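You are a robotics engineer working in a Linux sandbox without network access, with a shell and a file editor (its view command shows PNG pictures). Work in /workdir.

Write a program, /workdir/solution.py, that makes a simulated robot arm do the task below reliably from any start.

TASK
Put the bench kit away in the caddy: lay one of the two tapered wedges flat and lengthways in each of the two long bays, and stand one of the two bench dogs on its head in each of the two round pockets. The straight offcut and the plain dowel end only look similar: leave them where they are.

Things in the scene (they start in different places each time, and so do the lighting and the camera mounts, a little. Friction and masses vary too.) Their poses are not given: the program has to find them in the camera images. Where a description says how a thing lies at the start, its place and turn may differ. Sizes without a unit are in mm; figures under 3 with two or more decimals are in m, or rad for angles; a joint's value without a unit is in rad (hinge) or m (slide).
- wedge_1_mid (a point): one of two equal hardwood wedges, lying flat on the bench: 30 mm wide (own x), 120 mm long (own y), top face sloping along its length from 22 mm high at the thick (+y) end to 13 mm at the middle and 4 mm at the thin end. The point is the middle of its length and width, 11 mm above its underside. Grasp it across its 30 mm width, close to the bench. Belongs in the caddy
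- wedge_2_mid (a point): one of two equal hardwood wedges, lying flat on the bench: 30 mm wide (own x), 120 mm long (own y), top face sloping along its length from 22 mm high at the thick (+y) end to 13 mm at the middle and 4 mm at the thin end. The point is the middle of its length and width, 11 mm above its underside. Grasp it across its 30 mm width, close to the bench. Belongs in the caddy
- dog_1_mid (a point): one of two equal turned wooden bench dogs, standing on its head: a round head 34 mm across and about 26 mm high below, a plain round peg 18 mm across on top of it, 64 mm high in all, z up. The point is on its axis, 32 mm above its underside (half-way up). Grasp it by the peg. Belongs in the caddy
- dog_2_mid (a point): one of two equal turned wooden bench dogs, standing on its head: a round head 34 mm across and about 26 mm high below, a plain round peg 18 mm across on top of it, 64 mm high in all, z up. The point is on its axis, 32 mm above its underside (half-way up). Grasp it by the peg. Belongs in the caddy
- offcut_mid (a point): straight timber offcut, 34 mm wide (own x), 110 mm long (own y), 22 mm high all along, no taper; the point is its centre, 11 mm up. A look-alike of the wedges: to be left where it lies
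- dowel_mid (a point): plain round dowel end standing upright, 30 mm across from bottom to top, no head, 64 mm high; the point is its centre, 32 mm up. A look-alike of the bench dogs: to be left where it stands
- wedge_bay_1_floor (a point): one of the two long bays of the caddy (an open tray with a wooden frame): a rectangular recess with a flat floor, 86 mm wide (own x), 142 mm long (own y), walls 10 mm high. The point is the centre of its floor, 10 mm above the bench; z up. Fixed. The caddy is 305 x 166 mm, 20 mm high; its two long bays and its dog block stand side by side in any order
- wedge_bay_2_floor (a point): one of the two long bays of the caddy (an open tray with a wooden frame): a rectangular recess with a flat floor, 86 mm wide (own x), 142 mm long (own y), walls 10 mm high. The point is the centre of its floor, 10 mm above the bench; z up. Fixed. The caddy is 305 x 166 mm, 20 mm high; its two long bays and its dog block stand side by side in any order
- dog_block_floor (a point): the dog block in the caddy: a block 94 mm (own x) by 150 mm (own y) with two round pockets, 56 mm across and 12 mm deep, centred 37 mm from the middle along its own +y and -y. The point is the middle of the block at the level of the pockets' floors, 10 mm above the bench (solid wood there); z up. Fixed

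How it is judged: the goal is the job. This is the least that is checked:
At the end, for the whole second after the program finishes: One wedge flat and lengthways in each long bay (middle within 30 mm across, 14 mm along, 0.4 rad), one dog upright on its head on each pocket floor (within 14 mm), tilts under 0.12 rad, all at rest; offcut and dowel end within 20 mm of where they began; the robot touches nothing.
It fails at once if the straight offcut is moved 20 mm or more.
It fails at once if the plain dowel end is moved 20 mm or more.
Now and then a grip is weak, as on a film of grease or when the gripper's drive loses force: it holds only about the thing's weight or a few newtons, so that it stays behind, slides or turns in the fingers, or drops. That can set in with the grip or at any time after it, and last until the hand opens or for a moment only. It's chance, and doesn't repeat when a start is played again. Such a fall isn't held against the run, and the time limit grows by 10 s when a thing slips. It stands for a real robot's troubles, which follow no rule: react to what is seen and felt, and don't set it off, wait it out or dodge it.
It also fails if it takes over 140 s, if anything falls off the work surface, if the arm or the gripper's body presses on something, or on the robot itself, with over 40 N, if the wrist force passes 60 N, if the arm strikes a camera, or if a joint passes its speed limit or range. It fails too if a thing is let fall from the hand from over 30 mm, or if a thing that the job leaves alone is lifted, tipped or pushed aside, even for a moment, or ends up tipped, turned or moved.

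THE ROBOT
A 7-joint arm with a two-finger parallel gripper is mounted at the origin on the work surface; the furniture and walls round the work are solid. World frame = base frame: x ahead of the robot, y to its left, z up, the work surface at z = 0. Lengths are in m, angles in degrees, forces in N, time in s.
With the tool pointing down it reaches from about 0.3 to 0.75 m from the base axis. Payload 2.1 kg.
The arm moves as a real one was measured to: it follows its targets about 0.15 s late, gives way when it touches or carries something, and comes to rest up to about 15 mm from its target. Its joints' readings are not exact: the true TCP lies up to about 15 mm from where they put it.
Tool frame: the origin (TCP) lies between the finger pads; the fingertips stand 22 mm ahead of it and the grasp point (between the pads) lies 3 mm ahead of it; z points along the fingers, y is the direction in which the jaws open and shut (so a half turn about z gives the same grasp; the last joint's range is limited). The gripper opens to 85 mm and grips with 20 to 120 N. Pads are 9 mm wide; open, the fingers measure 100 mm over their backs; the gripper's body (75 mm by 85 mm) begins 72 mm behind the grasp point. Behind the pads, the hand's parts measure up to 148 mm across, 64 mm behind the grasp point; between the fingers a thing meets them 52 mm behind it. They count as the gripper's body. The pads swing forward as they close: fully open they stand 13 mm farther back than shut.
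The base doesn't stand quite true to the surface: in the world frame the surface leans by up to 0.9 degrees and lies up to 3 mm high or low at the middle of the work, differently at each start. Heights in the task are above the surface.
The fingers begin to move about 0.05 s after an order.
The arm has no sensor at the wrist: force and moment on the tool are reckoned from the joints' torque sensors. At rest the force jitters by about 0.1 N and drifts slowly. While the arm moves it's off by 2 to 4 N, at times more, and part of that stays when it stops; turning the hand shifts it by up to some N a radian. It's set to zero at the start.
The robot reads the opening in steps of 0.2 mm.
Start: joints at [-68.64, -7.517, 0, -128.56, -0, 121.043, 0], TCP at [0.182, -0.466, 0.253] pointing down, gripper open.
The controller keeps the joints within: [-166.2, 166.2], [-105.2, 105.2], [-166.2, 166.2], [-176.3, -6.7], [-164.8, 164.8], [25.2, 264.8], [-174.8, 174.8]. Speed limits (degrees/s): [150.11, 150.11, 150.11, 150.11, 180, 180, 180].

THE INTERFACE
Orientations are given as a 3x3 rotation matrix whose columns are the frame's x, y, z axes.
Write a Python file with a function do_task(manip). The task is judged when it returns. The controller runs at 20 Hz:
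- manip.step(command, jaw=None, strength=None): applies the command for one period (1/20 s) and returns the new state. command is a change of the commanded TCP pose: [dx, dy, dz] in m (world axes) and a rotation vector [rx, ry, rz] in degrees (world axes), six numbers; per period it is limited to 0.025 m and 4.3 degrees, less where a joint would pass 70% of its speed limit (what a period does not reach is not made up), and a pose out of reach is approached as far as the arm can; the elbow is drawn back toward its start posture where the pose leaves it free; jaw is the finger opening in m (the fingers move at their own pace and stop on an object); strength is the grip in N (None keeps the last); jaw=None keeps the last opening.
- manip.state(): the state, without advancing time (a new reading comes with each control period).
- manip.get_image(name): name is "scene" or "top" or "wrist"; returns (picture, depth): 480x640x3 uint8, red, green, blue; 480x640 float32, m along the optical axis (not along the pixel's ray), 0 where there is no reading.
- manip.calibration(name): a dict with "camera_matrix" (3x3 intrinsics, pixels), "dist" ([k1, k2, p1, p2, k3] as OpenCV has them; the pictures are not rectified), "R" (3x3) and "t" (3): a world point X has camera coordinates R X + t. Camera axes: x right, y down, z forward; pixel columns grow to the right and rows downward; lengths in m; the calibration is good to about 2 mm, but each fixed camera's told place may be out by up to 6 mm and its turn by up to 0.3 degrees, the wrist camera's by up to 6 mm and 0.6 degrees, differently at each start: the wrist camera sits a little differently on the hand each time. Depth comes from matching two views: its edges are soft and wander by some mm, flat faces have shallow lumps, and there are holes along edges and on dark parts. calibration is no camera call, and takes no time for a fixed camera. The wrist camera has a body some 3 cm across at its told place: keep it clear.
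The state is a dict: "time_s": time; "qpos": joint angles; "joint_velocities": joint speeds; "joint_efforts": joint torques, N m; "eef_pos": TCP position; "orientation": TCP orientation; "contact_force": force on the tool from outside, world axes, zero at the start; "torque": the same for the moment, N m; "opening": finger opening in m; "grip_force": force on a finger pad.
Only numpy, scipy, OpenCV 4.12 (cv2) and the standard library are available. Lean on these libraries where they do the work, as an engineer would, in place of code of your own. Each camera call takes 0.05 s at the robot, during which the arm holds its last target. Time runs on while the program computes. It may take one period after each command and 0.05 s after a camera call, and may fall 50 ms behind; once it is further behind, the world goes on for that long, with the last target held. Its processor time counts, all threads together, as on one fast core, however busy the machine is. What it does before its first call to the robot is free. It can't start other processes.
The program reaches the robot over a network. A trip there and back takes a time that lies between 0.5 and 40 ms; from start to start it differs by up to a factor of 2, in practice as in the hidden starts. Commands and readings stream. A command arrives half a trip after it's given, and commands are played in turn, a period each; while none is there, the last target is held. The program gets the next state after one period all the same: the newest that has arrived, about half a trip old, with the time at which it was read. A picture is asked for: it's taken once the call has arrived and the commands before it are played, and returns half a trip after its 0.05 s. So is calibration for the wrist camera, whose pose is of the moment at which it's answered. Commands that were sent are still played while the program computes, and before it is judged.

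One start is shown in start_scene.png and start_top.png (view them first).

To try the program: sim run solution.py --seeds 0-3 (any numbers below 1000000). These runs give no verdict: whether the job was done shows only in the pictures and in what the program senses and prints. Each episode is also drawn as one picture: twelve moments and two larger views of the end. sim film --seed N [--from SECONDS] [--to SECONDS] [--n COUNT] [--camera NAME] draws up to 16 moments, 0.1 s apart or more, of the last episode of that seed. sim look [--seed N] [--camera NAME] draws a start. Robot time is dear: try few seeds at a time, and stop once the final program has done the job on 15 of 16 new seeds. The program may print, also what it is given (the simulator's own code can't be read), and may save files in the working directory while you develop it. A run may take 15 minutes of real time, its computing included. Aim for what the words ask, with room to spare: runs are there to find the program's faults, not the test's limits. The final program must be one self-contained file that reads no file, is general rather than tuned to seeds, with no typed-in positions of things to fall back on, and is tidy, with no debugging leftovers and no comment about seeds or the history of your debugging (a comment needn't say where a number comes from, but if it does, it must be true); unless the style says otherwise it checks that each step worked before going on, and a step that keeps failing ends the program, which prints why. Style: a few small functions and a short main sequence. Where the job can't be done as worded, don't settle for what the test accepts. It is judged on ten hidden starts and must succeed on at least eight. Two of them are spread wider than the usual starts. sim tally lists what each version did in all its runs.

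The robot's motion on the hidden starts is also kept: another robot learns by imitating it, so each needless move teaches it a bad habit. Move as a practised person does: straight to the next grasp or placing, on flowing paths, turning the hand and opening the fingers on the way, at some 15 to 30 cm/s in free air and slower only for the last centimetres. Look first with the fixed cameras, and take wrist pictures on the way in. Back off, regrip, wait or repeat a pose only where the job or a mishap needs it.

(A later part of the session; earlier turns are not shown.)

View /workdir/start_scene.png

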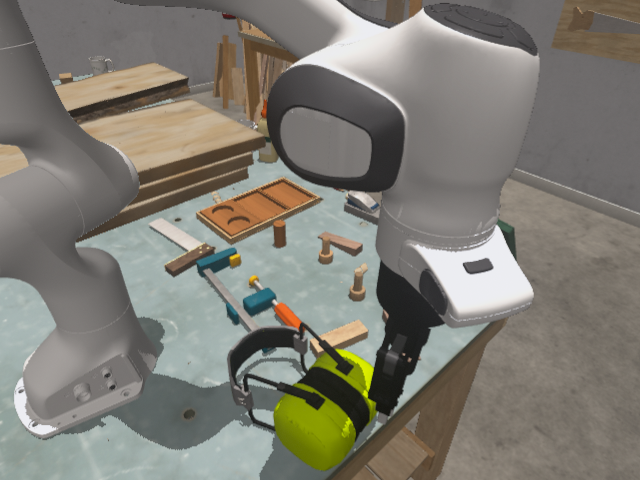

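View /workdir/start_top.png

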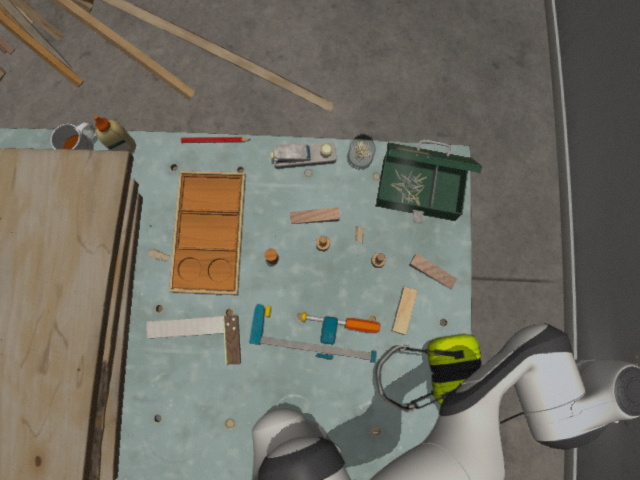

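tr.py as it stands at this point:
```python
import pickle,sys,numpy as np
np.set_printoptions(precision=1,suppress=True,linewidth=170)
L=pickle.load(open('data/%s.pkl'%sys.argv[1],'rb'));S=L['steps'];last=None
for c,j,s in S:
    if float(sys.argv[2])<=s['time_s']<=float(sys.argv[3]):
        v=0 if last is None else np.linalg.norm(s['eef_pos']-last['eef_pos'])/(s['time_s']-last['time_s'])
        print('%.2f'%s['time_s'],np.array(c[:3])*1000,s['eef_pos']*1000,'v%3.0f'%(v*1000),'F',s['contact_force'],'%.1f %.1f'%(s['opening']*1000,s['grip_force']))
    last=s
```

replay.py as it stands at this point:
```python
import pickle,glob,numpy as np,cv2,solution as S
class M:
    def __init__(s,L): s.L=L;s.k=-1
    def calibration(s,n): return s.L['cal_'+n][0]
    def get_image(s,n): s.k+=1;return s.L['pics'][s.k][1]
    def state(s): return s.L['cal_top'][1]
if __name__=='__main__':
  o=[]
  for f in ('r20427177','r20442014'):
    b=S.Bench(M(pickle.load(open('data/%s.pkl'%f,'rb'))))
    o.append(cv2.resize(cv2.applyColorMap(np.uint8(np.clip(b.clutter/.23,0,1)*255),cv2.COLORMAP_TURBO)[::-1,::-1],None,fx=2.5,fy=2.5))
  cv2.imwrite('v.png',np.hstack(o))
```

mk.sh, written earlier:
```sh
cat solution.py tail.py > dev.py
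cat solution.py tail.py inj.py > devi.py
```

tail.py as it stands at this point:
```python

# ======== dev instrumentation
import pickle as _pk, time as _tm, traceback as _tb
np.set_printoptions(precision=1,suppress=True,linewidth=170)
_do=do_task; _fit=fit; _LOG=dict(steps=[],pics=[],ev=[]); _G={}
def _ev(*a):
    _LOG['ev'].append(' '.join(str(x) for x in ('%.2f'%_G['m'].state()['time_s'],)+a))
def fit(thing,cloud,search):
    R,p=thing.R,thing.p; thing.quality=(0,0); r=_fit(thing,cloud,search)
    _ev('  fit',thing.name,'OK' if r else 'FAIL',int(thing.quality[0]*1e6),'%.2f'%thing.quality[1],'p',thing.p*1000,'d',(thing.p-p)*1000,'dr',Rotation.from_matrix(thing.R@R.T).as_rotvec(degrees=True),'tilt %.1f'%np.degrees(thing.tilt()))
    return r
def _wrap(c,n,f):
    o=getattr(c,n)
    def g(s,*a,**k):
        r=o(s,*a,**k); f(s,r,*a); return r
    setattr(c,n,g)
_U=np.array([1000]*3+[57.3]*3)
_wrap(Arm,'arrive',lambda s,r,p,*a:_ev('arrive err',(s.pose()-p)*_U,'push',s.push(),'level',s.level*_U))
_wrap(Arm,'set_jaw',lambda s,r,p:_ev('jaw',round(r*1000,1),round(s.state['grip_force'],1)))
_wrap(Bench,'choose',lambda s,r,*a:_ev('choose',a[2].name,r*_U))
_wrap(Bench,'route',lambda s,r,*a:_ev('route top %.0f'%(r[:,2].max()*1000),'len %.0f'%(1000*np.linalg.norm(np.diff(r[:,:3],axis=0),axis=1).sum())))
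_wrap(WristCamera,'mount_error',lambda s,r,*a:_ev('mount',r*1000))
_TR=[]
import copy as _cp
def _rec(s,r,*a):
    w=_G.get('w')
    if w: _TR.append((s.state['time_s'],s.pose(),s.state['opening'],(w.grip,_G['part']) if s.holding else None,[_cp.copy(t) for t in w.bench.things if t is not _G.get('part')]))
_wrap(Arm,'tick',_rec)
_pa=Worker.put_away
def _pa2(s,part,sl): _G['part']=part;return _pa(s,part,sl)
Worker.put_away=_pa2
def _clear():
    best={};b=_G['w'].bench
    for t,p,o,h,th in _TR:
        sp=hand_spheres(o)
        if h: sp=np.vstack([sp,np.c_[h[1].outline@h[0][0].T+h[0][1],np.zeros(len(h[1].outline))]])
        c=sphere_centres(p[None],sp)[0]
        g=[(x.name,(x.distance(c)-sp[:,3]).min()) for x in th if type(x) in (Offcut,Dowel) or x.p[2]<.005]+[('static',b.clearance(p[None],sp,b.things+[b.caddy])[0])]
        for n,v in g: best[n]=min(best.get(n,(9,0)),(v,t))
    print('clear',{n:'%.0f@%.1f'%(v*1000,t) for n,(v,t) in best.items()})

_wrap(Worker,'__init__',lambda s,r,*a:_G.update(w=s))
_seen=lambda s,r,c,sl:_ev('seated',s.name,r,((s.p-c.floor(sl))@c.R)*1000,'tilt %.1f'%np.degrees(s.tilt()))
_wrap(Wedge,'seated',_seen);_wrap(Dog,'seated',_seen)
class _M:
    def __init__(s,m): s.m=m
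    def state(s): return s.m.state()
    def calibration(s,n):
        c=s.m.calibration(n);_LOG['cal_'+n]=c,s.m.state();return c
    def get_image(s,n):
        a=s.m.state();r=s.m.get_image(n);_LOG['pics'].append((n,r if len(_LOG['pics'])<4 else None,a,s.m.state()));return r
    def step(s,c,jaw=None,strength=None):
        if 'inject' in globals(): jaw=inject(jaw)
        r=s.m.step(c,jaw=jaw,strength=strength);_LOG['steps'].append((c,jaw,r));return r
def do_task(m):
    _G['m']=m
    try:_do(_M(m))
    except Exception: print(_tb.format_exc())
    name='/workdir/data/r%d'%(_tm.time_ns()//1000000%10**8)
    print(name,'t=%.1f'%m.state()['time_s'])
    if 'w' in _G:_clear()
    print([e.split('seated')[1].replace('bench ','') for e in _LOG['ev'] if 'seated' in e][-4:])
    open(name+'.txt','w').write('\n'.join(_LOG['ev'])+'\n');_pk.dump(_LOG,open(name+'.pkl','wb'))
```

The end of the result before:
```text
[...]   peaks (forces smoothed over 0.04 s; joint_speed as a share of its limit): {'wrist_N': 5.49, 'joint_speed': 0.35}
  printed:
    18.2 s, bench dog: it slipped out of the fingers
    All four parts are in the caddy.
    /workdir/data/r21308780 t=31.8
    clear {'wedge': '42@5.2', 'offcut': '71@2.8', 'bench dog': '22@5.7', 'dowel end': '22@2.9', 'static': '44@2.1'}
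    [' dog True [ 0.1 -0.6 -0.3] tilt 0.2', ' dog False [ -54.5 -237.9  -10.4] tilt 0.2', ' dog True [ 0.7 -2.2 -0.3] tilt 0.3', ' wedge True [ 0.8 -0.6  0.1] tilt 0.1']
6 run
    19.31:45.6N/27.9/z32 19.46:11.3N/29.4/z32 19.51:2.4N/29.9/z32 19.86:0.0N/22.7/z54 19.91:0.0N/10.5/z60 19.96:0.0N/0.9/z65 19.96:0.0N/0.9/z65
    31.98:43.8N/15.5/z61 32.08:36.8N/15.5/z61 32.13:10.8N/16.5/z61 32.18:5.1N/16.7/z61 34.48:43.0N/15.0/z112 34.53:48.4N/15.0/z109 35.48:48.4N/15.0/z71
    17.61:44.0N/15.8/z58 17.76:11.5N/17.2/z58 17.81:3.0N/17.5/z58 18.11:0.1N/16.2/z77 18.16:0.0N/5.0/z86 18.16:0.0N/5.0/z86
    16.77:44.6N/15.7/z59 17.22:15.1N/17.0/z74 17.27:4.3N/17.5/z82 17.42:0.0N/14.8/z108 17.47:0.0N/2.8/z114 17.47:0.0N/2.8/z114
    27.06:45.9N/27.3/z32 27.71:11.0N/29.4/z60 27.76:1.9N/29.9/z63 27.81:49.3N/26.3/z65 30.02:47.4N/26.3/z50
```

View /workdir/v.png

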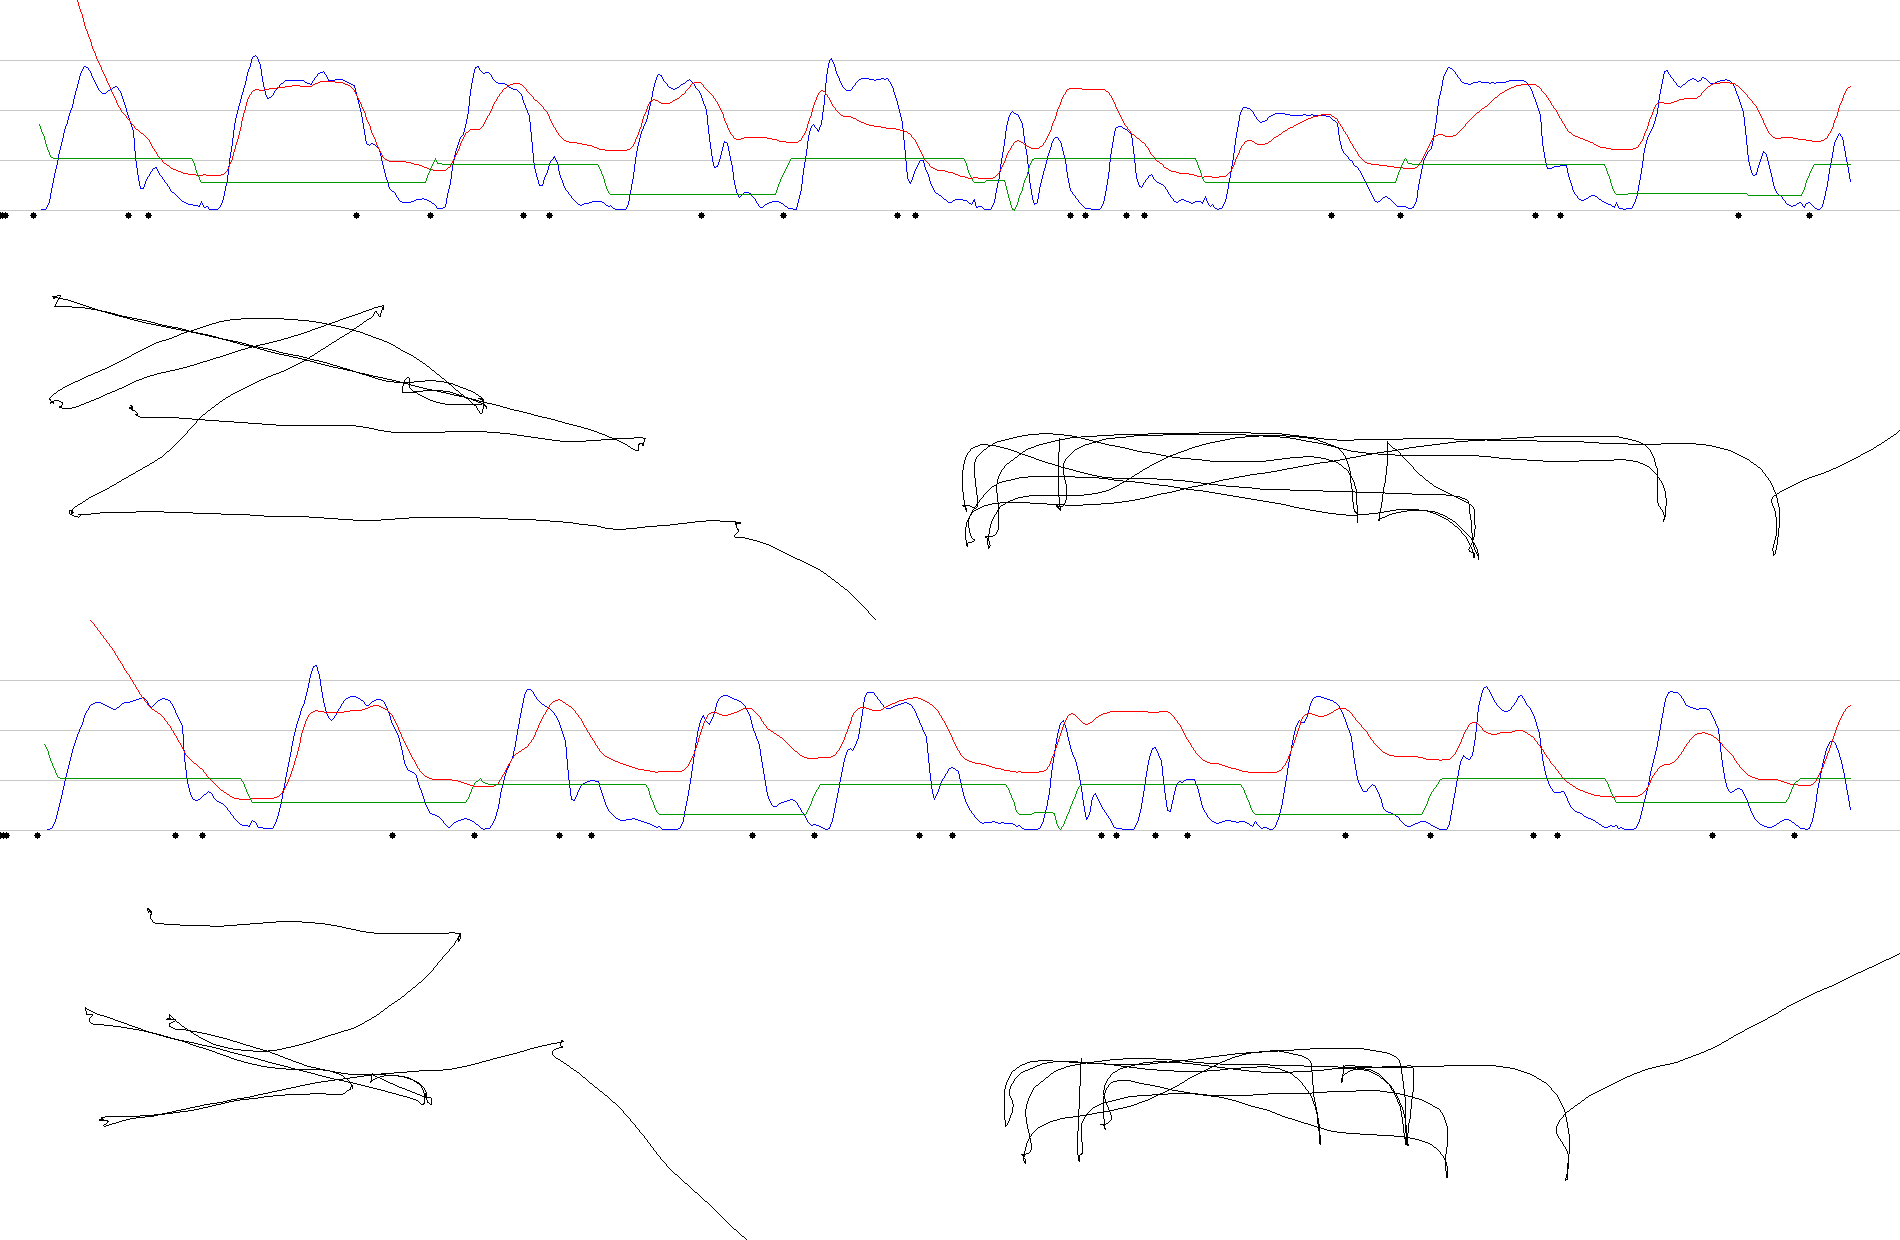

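```bash
cd /workdir; awk '$1>8 && $1<13.5' data/r21236139.txt | cut -c1-140; python3 tr.py r21236139 10.9 12; awk '$1>15.5 && $1<20' data/r21322662.txt| cut -c1-140; python3 tr.py r21322662 17.8 18.8; python3 - <<'E'
from replay import *
for f in('r21236139','r21322662'):
    b=S.Bench(M(pickle.load(open('data/%s.pkl'%f,'rb'))))
    print([(t.name,np.round(t.p[:2]*1000),round(np.degrees(S.heading(t.R[:,1])))) for t in b.things])
E
```

```text
9.61   fit wedge OK 3327 0.87 p [448.6 117.2   2.4] d [11.1  6.1  2.4] dr [ 0.2  0.1 -1.9] tilt 0.2
10.01   fit wedge OK 3283 0.86 p [436.9 111.4   2.3] d [-0.6  0.4 -0.1] dr [-0.  -0.1 -0.3] tilt 0.2
10.51 arrive err [2.4 3.1 1.3 0.3 0.2 0. ] push [-0.   0.2 -0.2] level [18.7 -2.2  4.  -0.   0.4 -1.9]
10.86 jaw 27.2 46.2
10.86 choose wedge [454.5 325.2  36.8  77.8   0.   -0.2]
10.86 route top 90 len 245
12.27   fit caddy OK 25595 0.91 p [533.7 287.1   0. ] d [-11.   -1.2   0. ] dr [ 0.   0.  -0.5] tilt 0.0
12.27   fit wedge OK 3441 0.97 p [440.  265.5  56.9] d [ -3.7 -10.9  -1.3] dr [ 0.1 -0.4  0.8] tilt 0.4
13.47 arrive err [ 1.3  0.8  2.4 -0.1 -0.2 -0.5] push [ 0.3 -0.3 -0.3] level [ 7.7 -3.4  6.3 -0.   1.1 -1.9]
10.91 [-0.9 -0.3  1.4] [471.7 115.6  33.2] v  1 F [-4.4 -0.4 -0.3] 27.2 46.2
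10.96 [-2.5 -0.7  2.1] [471.7 115.6  33.2] v  1 F [-4.1 -0.5  0.1] 27.2 46.2
11.01 [-2.6 -0.7  3. ] [471.7 115.6  33.2] v  0 F [-4.1 -0.5  0.4] 27.2 46.2
11.06 [-2.5 -0.7  3.9] [471.7 115.6  33.2] v  0 F [-4.5 -0.6 -0.1] 27.2 46.2
11.11 [-0.7 -0.1  4.8] [471.9 115.7  33.5] v  7 F [-4.3 -0.7 -0.2] 27.2 46.2
11.16 [-0.8 -0.   6.2] [472.3 115.8  34.5] v 21 F [-4.4 -1.  -0.7] 27.2 46.2
11.21 [-0.8  0.4  6.8] [472.5 115.7  36.6] v 41 F [-4.  -1.2 -1.1] 27.2 46.3
11.26 [-0.4  1.5  8. ] [472.8 115.7  40.1] v 70 F [-4.  -1.5 -1.2] 27.2 46.3
11.31 [0.6 3.6 8.8] [473.1 115.7  45.2] v102 F [-3.5 -2.1 -1.4] 27.2 46.3
11.36 [2.3 5.7 8.4] [473.3 116.1  51.9] v134 F [-3.5 -3.1 -2.1] 27.2 46.3
11.41 [2.3 6.2 6.3] [473.6 117.4  60.1] v167 F [-3.4 -2.8 -2.4] 27.2 46.3
11.46 [0.2 7.9 3.5] [474.2 120.4  69.6] v199 F [-3.1 -3.9 -0.8] 27.2 46.3
11.51 [0.1 9.8 1.8] [475.1 125.4  79.6] v224 F [-2.9 -3.3  0.5] 27.2 46.3
11.56 [-0.8 11.2 -1.5] [475.3 132.4  88.8] v231 F [-3.4 -3.   0.6] 27.2 46.3
11.61 [-1.  12.1 -3.1] [474.6 141.1  96.1] v228 F [-3.1 -2.9  2.3] 27.2 46.3
11.66 [-0.8 12.5 -2.9] [472.7 151.3 100.6] v226 F [-2.9 -3.6  2.8] 27.2 46.3
11.71 [ 0.  12.8 -1.3] [469.9 162.8 102. ] v237 F [-2.8 -3.3  1.6] 27.2 46.3
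11.76 [ 0.7 13.  -0.4] [466.5 175.  101.2] v254 F [-2.5 -3.5  2.5] 27.2 46.3
11.81 [ 1.  13.  -0.3] [463.6 187.7  99. ] v264 F [-3.6 -3.6  1.1] 27.2 46.3
11.86 [ 1.2 13.1 -0.1] [461.9 200.8  96.5] v268 F [-4.7 -3.7  1.2] 27.2 46.3
11.91 [ 1.2 13.  -0. ] [461.5 213.9  94.3] v266 F [-4.2 -3.3  0.8] 27.2 46.3
11.96 [ 1.1 12.6  0.1] [462.3 227.   92.8] v265 F [-4.6 -3.3  0.3] 27.2 46.3
17.75   fit wedge OK 3254 0.99 p [493.4 -23.1   0.4] d [-0.7 -0.5  0.4] dr [-0.2  0.1 -0.1] tilt 0.3
18.11   fit wedge OK 3506 0.99 p [493.5 -22.4   0.3] d [-0.6  0.2 -0.1] dr [ 0.2 -0.4  1. ] tilt 0.3
18.96 arrive err [ 2.2 -0.2  1.9 -0.2 -0.  -0.1] push [-0.   0.7  0.2] level [ 7.7 -0.4  6.7 -0.  -1.2 -1. ]
19.31 jaw 27.9 45.6
19.31 choose wedge [608.3 332.6  34.7  86.3  -0.1  -0.3]
19.31 route top 88 len 415
17.80 [-1.1 -4.3 -2.9] [524.8 -44.8  79.3] v174 F [-1.1 -0.9  0.5] 51.9 0.0
17.85 [-1.1 -3.6 -5.6] [521.2 -48.8  78.3] v110 F [-0.7 -0.7 -0.1] 51.9 0.0
17.90 [-0.6 -2.7 -6.3] [519.2 -51.1  77.2] v 65 F [ 0.2 -0.4  0.7] 51.9 0.0
17.95 [ 0.1 -1.5 -6.6] [517.8 -52.5  75.5] v 52 F [ 0.7 -0.7  0.7] 51.9 0.0
18.00 [ 0.9 -0.6 -5.1] [516.2 -53.3  72.9] v 63 F [-0.2 -0.6  1.3] 51.9 0.0
18.05 [ 0.6 -0.6 -4.2] [514.7 -53.8  69.2] v 80 F [-0.4 -0.4  2.2] 51.9 0.0
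18.16 [ 0.6 -0.5 -3.9] [513.4 -54.8  58.6] v 99 F [-0.9 -0.6  2.6] 51.9 0.0
18.21 [ 0.9 -0.3 -3. ] [513.2 -55.3  53.7] v 99 F [-0.8 -0.7  0.8] 51.9 0.0
18.26 [ 1.1 -0.3 -2.1] [513.2 -55.7  49.6] v 84 F [-0.7 -1.1  0.8] 51.9 0.0
18.31 [ 1.1 -0.4 -1.2] [513.4 -56.1  46.2] v 69 F [-0.6 -0.9  0.8] 51.9 0.0
18.36 [ 1.2 -0.2 -0.5] [514.1 -56.5  43.6] v 54 F [-0.9 -0.7  0.5] 51.9 0.0
18.41 [ 0.9  0.  -1.3] [515.2 -56.9  41.7] v 43 F [-0.8 -0.6  1.1] 51.9 0.0
18.46 [ 0.8  0.1 -1. ] [516.6 -57.2  40.6] v 36 F [-1.5 -0.   0.6] 51.9 0.0
18.51 [ 0.6 -0.  -0.7] [518.  -57.4  40. ] v 31 F [-1.5 -0.   0.6] 51.9 0.0
18.56 [ 0.3 -0.2 -0.7] [519.2 -57.5  39.5] v 27 F [-1.3 -0.4  0.9] 51.9 0.0
18.61 [-0.  -0.3 -0.7] [520.3 -57.5  39.1] v 22 F [-1.4 -0.6  1.2] 51.9 0.0
18.66 [-0.3 -0.4 -0.6] [521.  -57.6  38.6] v 18 F [-1.6 -0.3  1.8] 51.9 0.0
18.71 [-0.6 -0.4 -0.5] [521.4 -57.8  38. ] v 15 F [-1.5 -0.4  1.6] 51.9 0.0
18.76 [-0.7 -0.4 -0.8] [521.5 -58.1  37.2] v 16 F [-1.4 -0.7  1.4] 51.9 0.0
[('wedge', array([438., 111.]), 26), ('wedge', array([500., -13.]), -123), ('offcut', array([563., 135.]), 179), ('offcut', array([244., 179.]), -174), ('bench dog', array([420.,   7.]), 90), ('bench dog', array([ 437., -232.]), 90), ('dowel end', array([ 516., -180.]), 90)]
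[('wedge', array([ 400., -296.]), 74), ('wedge', array([494., -23.]), -68), ('offcut', array([356.,  27.]), -171), ('offcut', array([242., 174.]), -172), ('bench dog', array([ 477., -202.]), 90), ('bench dog', array([601.,  35.]), 90), ('dowel end', array([436., -55.]), 90)]
```

```bash
cd /workdir; python3 - <<'E'
s=open('tail.py').read()
s=s.replace("    R,p=thing.R,thing.p; thing.quality","    _LOG.setdefault('fits',[]).append((thing.name,thing.R,thing.p,getattr(thing,'block',0),search,np.float32(cloud[np.linalg.norm(cloud[:,:3]-thing.p,axis=1)<thing.reach+.08])))\n    R,p=thing.R,thing.p; thing.quality")
open('tail.py','w').write(s)
E
sh mk.sh; sim run dev.py --seeds 15 | grep -v drawn; grep 'fit wedge' $(ls -t data/r*.txt|head -1) | cut -c1-140
cat > lat.py <<'E'
import pickle,sys,numpy as np
np.set_printoptions(precision=0,suppress=True,linewidth=170)
R=[]
for n in sys.argv[1:]:
    S=pickle.load(open(n,'rb'))['steps'];p=np.array([s['eef_pos'] for c,j,s in S]);J=[j for c,j,s in S]
    for i in range(20,len(S)):
        if (J[i]==0)!=(J[i-1]==0):
            d=p[i-25:i]-p[i];r=[]
            for h in(.025,.015,.008):
                k=np.flatnonzero(d[:,2]>h)
                r.append(np.hypot(*d[k[-1],:2])*1000 if len(k) else 0)
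            R.append([J[i]==0,*r,(25-k[-1])*50 if len(k) else 0])
R=np.array(R)
for k in(1,0): print('pick' if k else 'place',np.median(R[R[:,0]==k,1:],0),np.percentile(R[R[:,0]==k,1:],90,axis=0),R[R[:,0]==k,1:].max(0))
E
python3 lat.py $(ls -t data/r*.pkl|head -7)
```

```text
seed 15: ran (29.07 s, 0.39 s of it while the program computed)
  peaks (forces smoothed over 0.04 s; joint_speed as a share of its limit): {'wrist_N': 6.84, 'joint_speed': 0.38}
  printed:
    All four parts are in the caddy.
    /workdir/data/r21474462 t=27.7
    clear {'wedge': '24@5.3', 'offcut': '8@11.3', 'bench dog': '53@9.8', 'dowel end': '27@5.1', 'static': '43@1.8'}
    [' dog True [ 2.9 -3.7 -0.1] tilt 0.4', ' wedge True [ 1.  -2.1  0.4] tilt 0.2', ' dog True [ 0.7  0.2 -0.1] tilt 0.4', ' wedge True [ 0.9 -0.5  0.3] tilt 0.3']
1 run
9.54   fit wedge OK 3357 0.88 p [447.8 117.2   2.2] d [10.3  6.2  2.2] dr [ 0.4  0.1 -1.4] tilt 0.4
9.94   fit wedge OK 3274 0.86 p [437.5 111.5   2.2] d [-0.   0.4  0. ] dr [ 0.1  0.1 -0.4] tilt 0.6
12.20   fit wedge OK 3454 0.98 p [439.  266.6  57. ] d [ -4.6 -10.2  -1.3] dr [ 0.2 -0.3  0.8] tilt 0.1
13.60   fit wedge OK 3646 0.93 p [451.1 308.8  10.4] d [-0.6 -0.8 -2.1] dr [ 0.4  0.5 -0.2] tilt 0.2
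22.12   fit wedge OK 3126 1.00 p [497.3 -10.8   0.2] d [-2.4  1.8  0.2] dr [-0.2 -0.   0.2] tilt 0.2
22.52   fit wedge OK 3095 1.00 p [500.9 -11.8   0.2] d [ 1.2  0.8 -0. ] dr [0.1 0.2 0.5] tilt 0.2
25.62   fit wedge OK 2931 0.98 p [537.  262.3  58.2] d [0.1 0.5 0.4] dr [ 0.  -0.5 -0.5] tilt 0.3
26.78   fit wedge OK 3101 0.97 p [545.8 291.   10.3] d [-0.   0.4 -2.1] dr [-0.   0.5  0.2] tilt 0.3
pick [  6.   5.   3. 500.] [  8.   7.   5. 700.] [  9.  10.   8. 750.]
place [  7.   6.   5. 700.] [ 10.   8.   9. 750.] [ 11.   9.   9. 900.]
```

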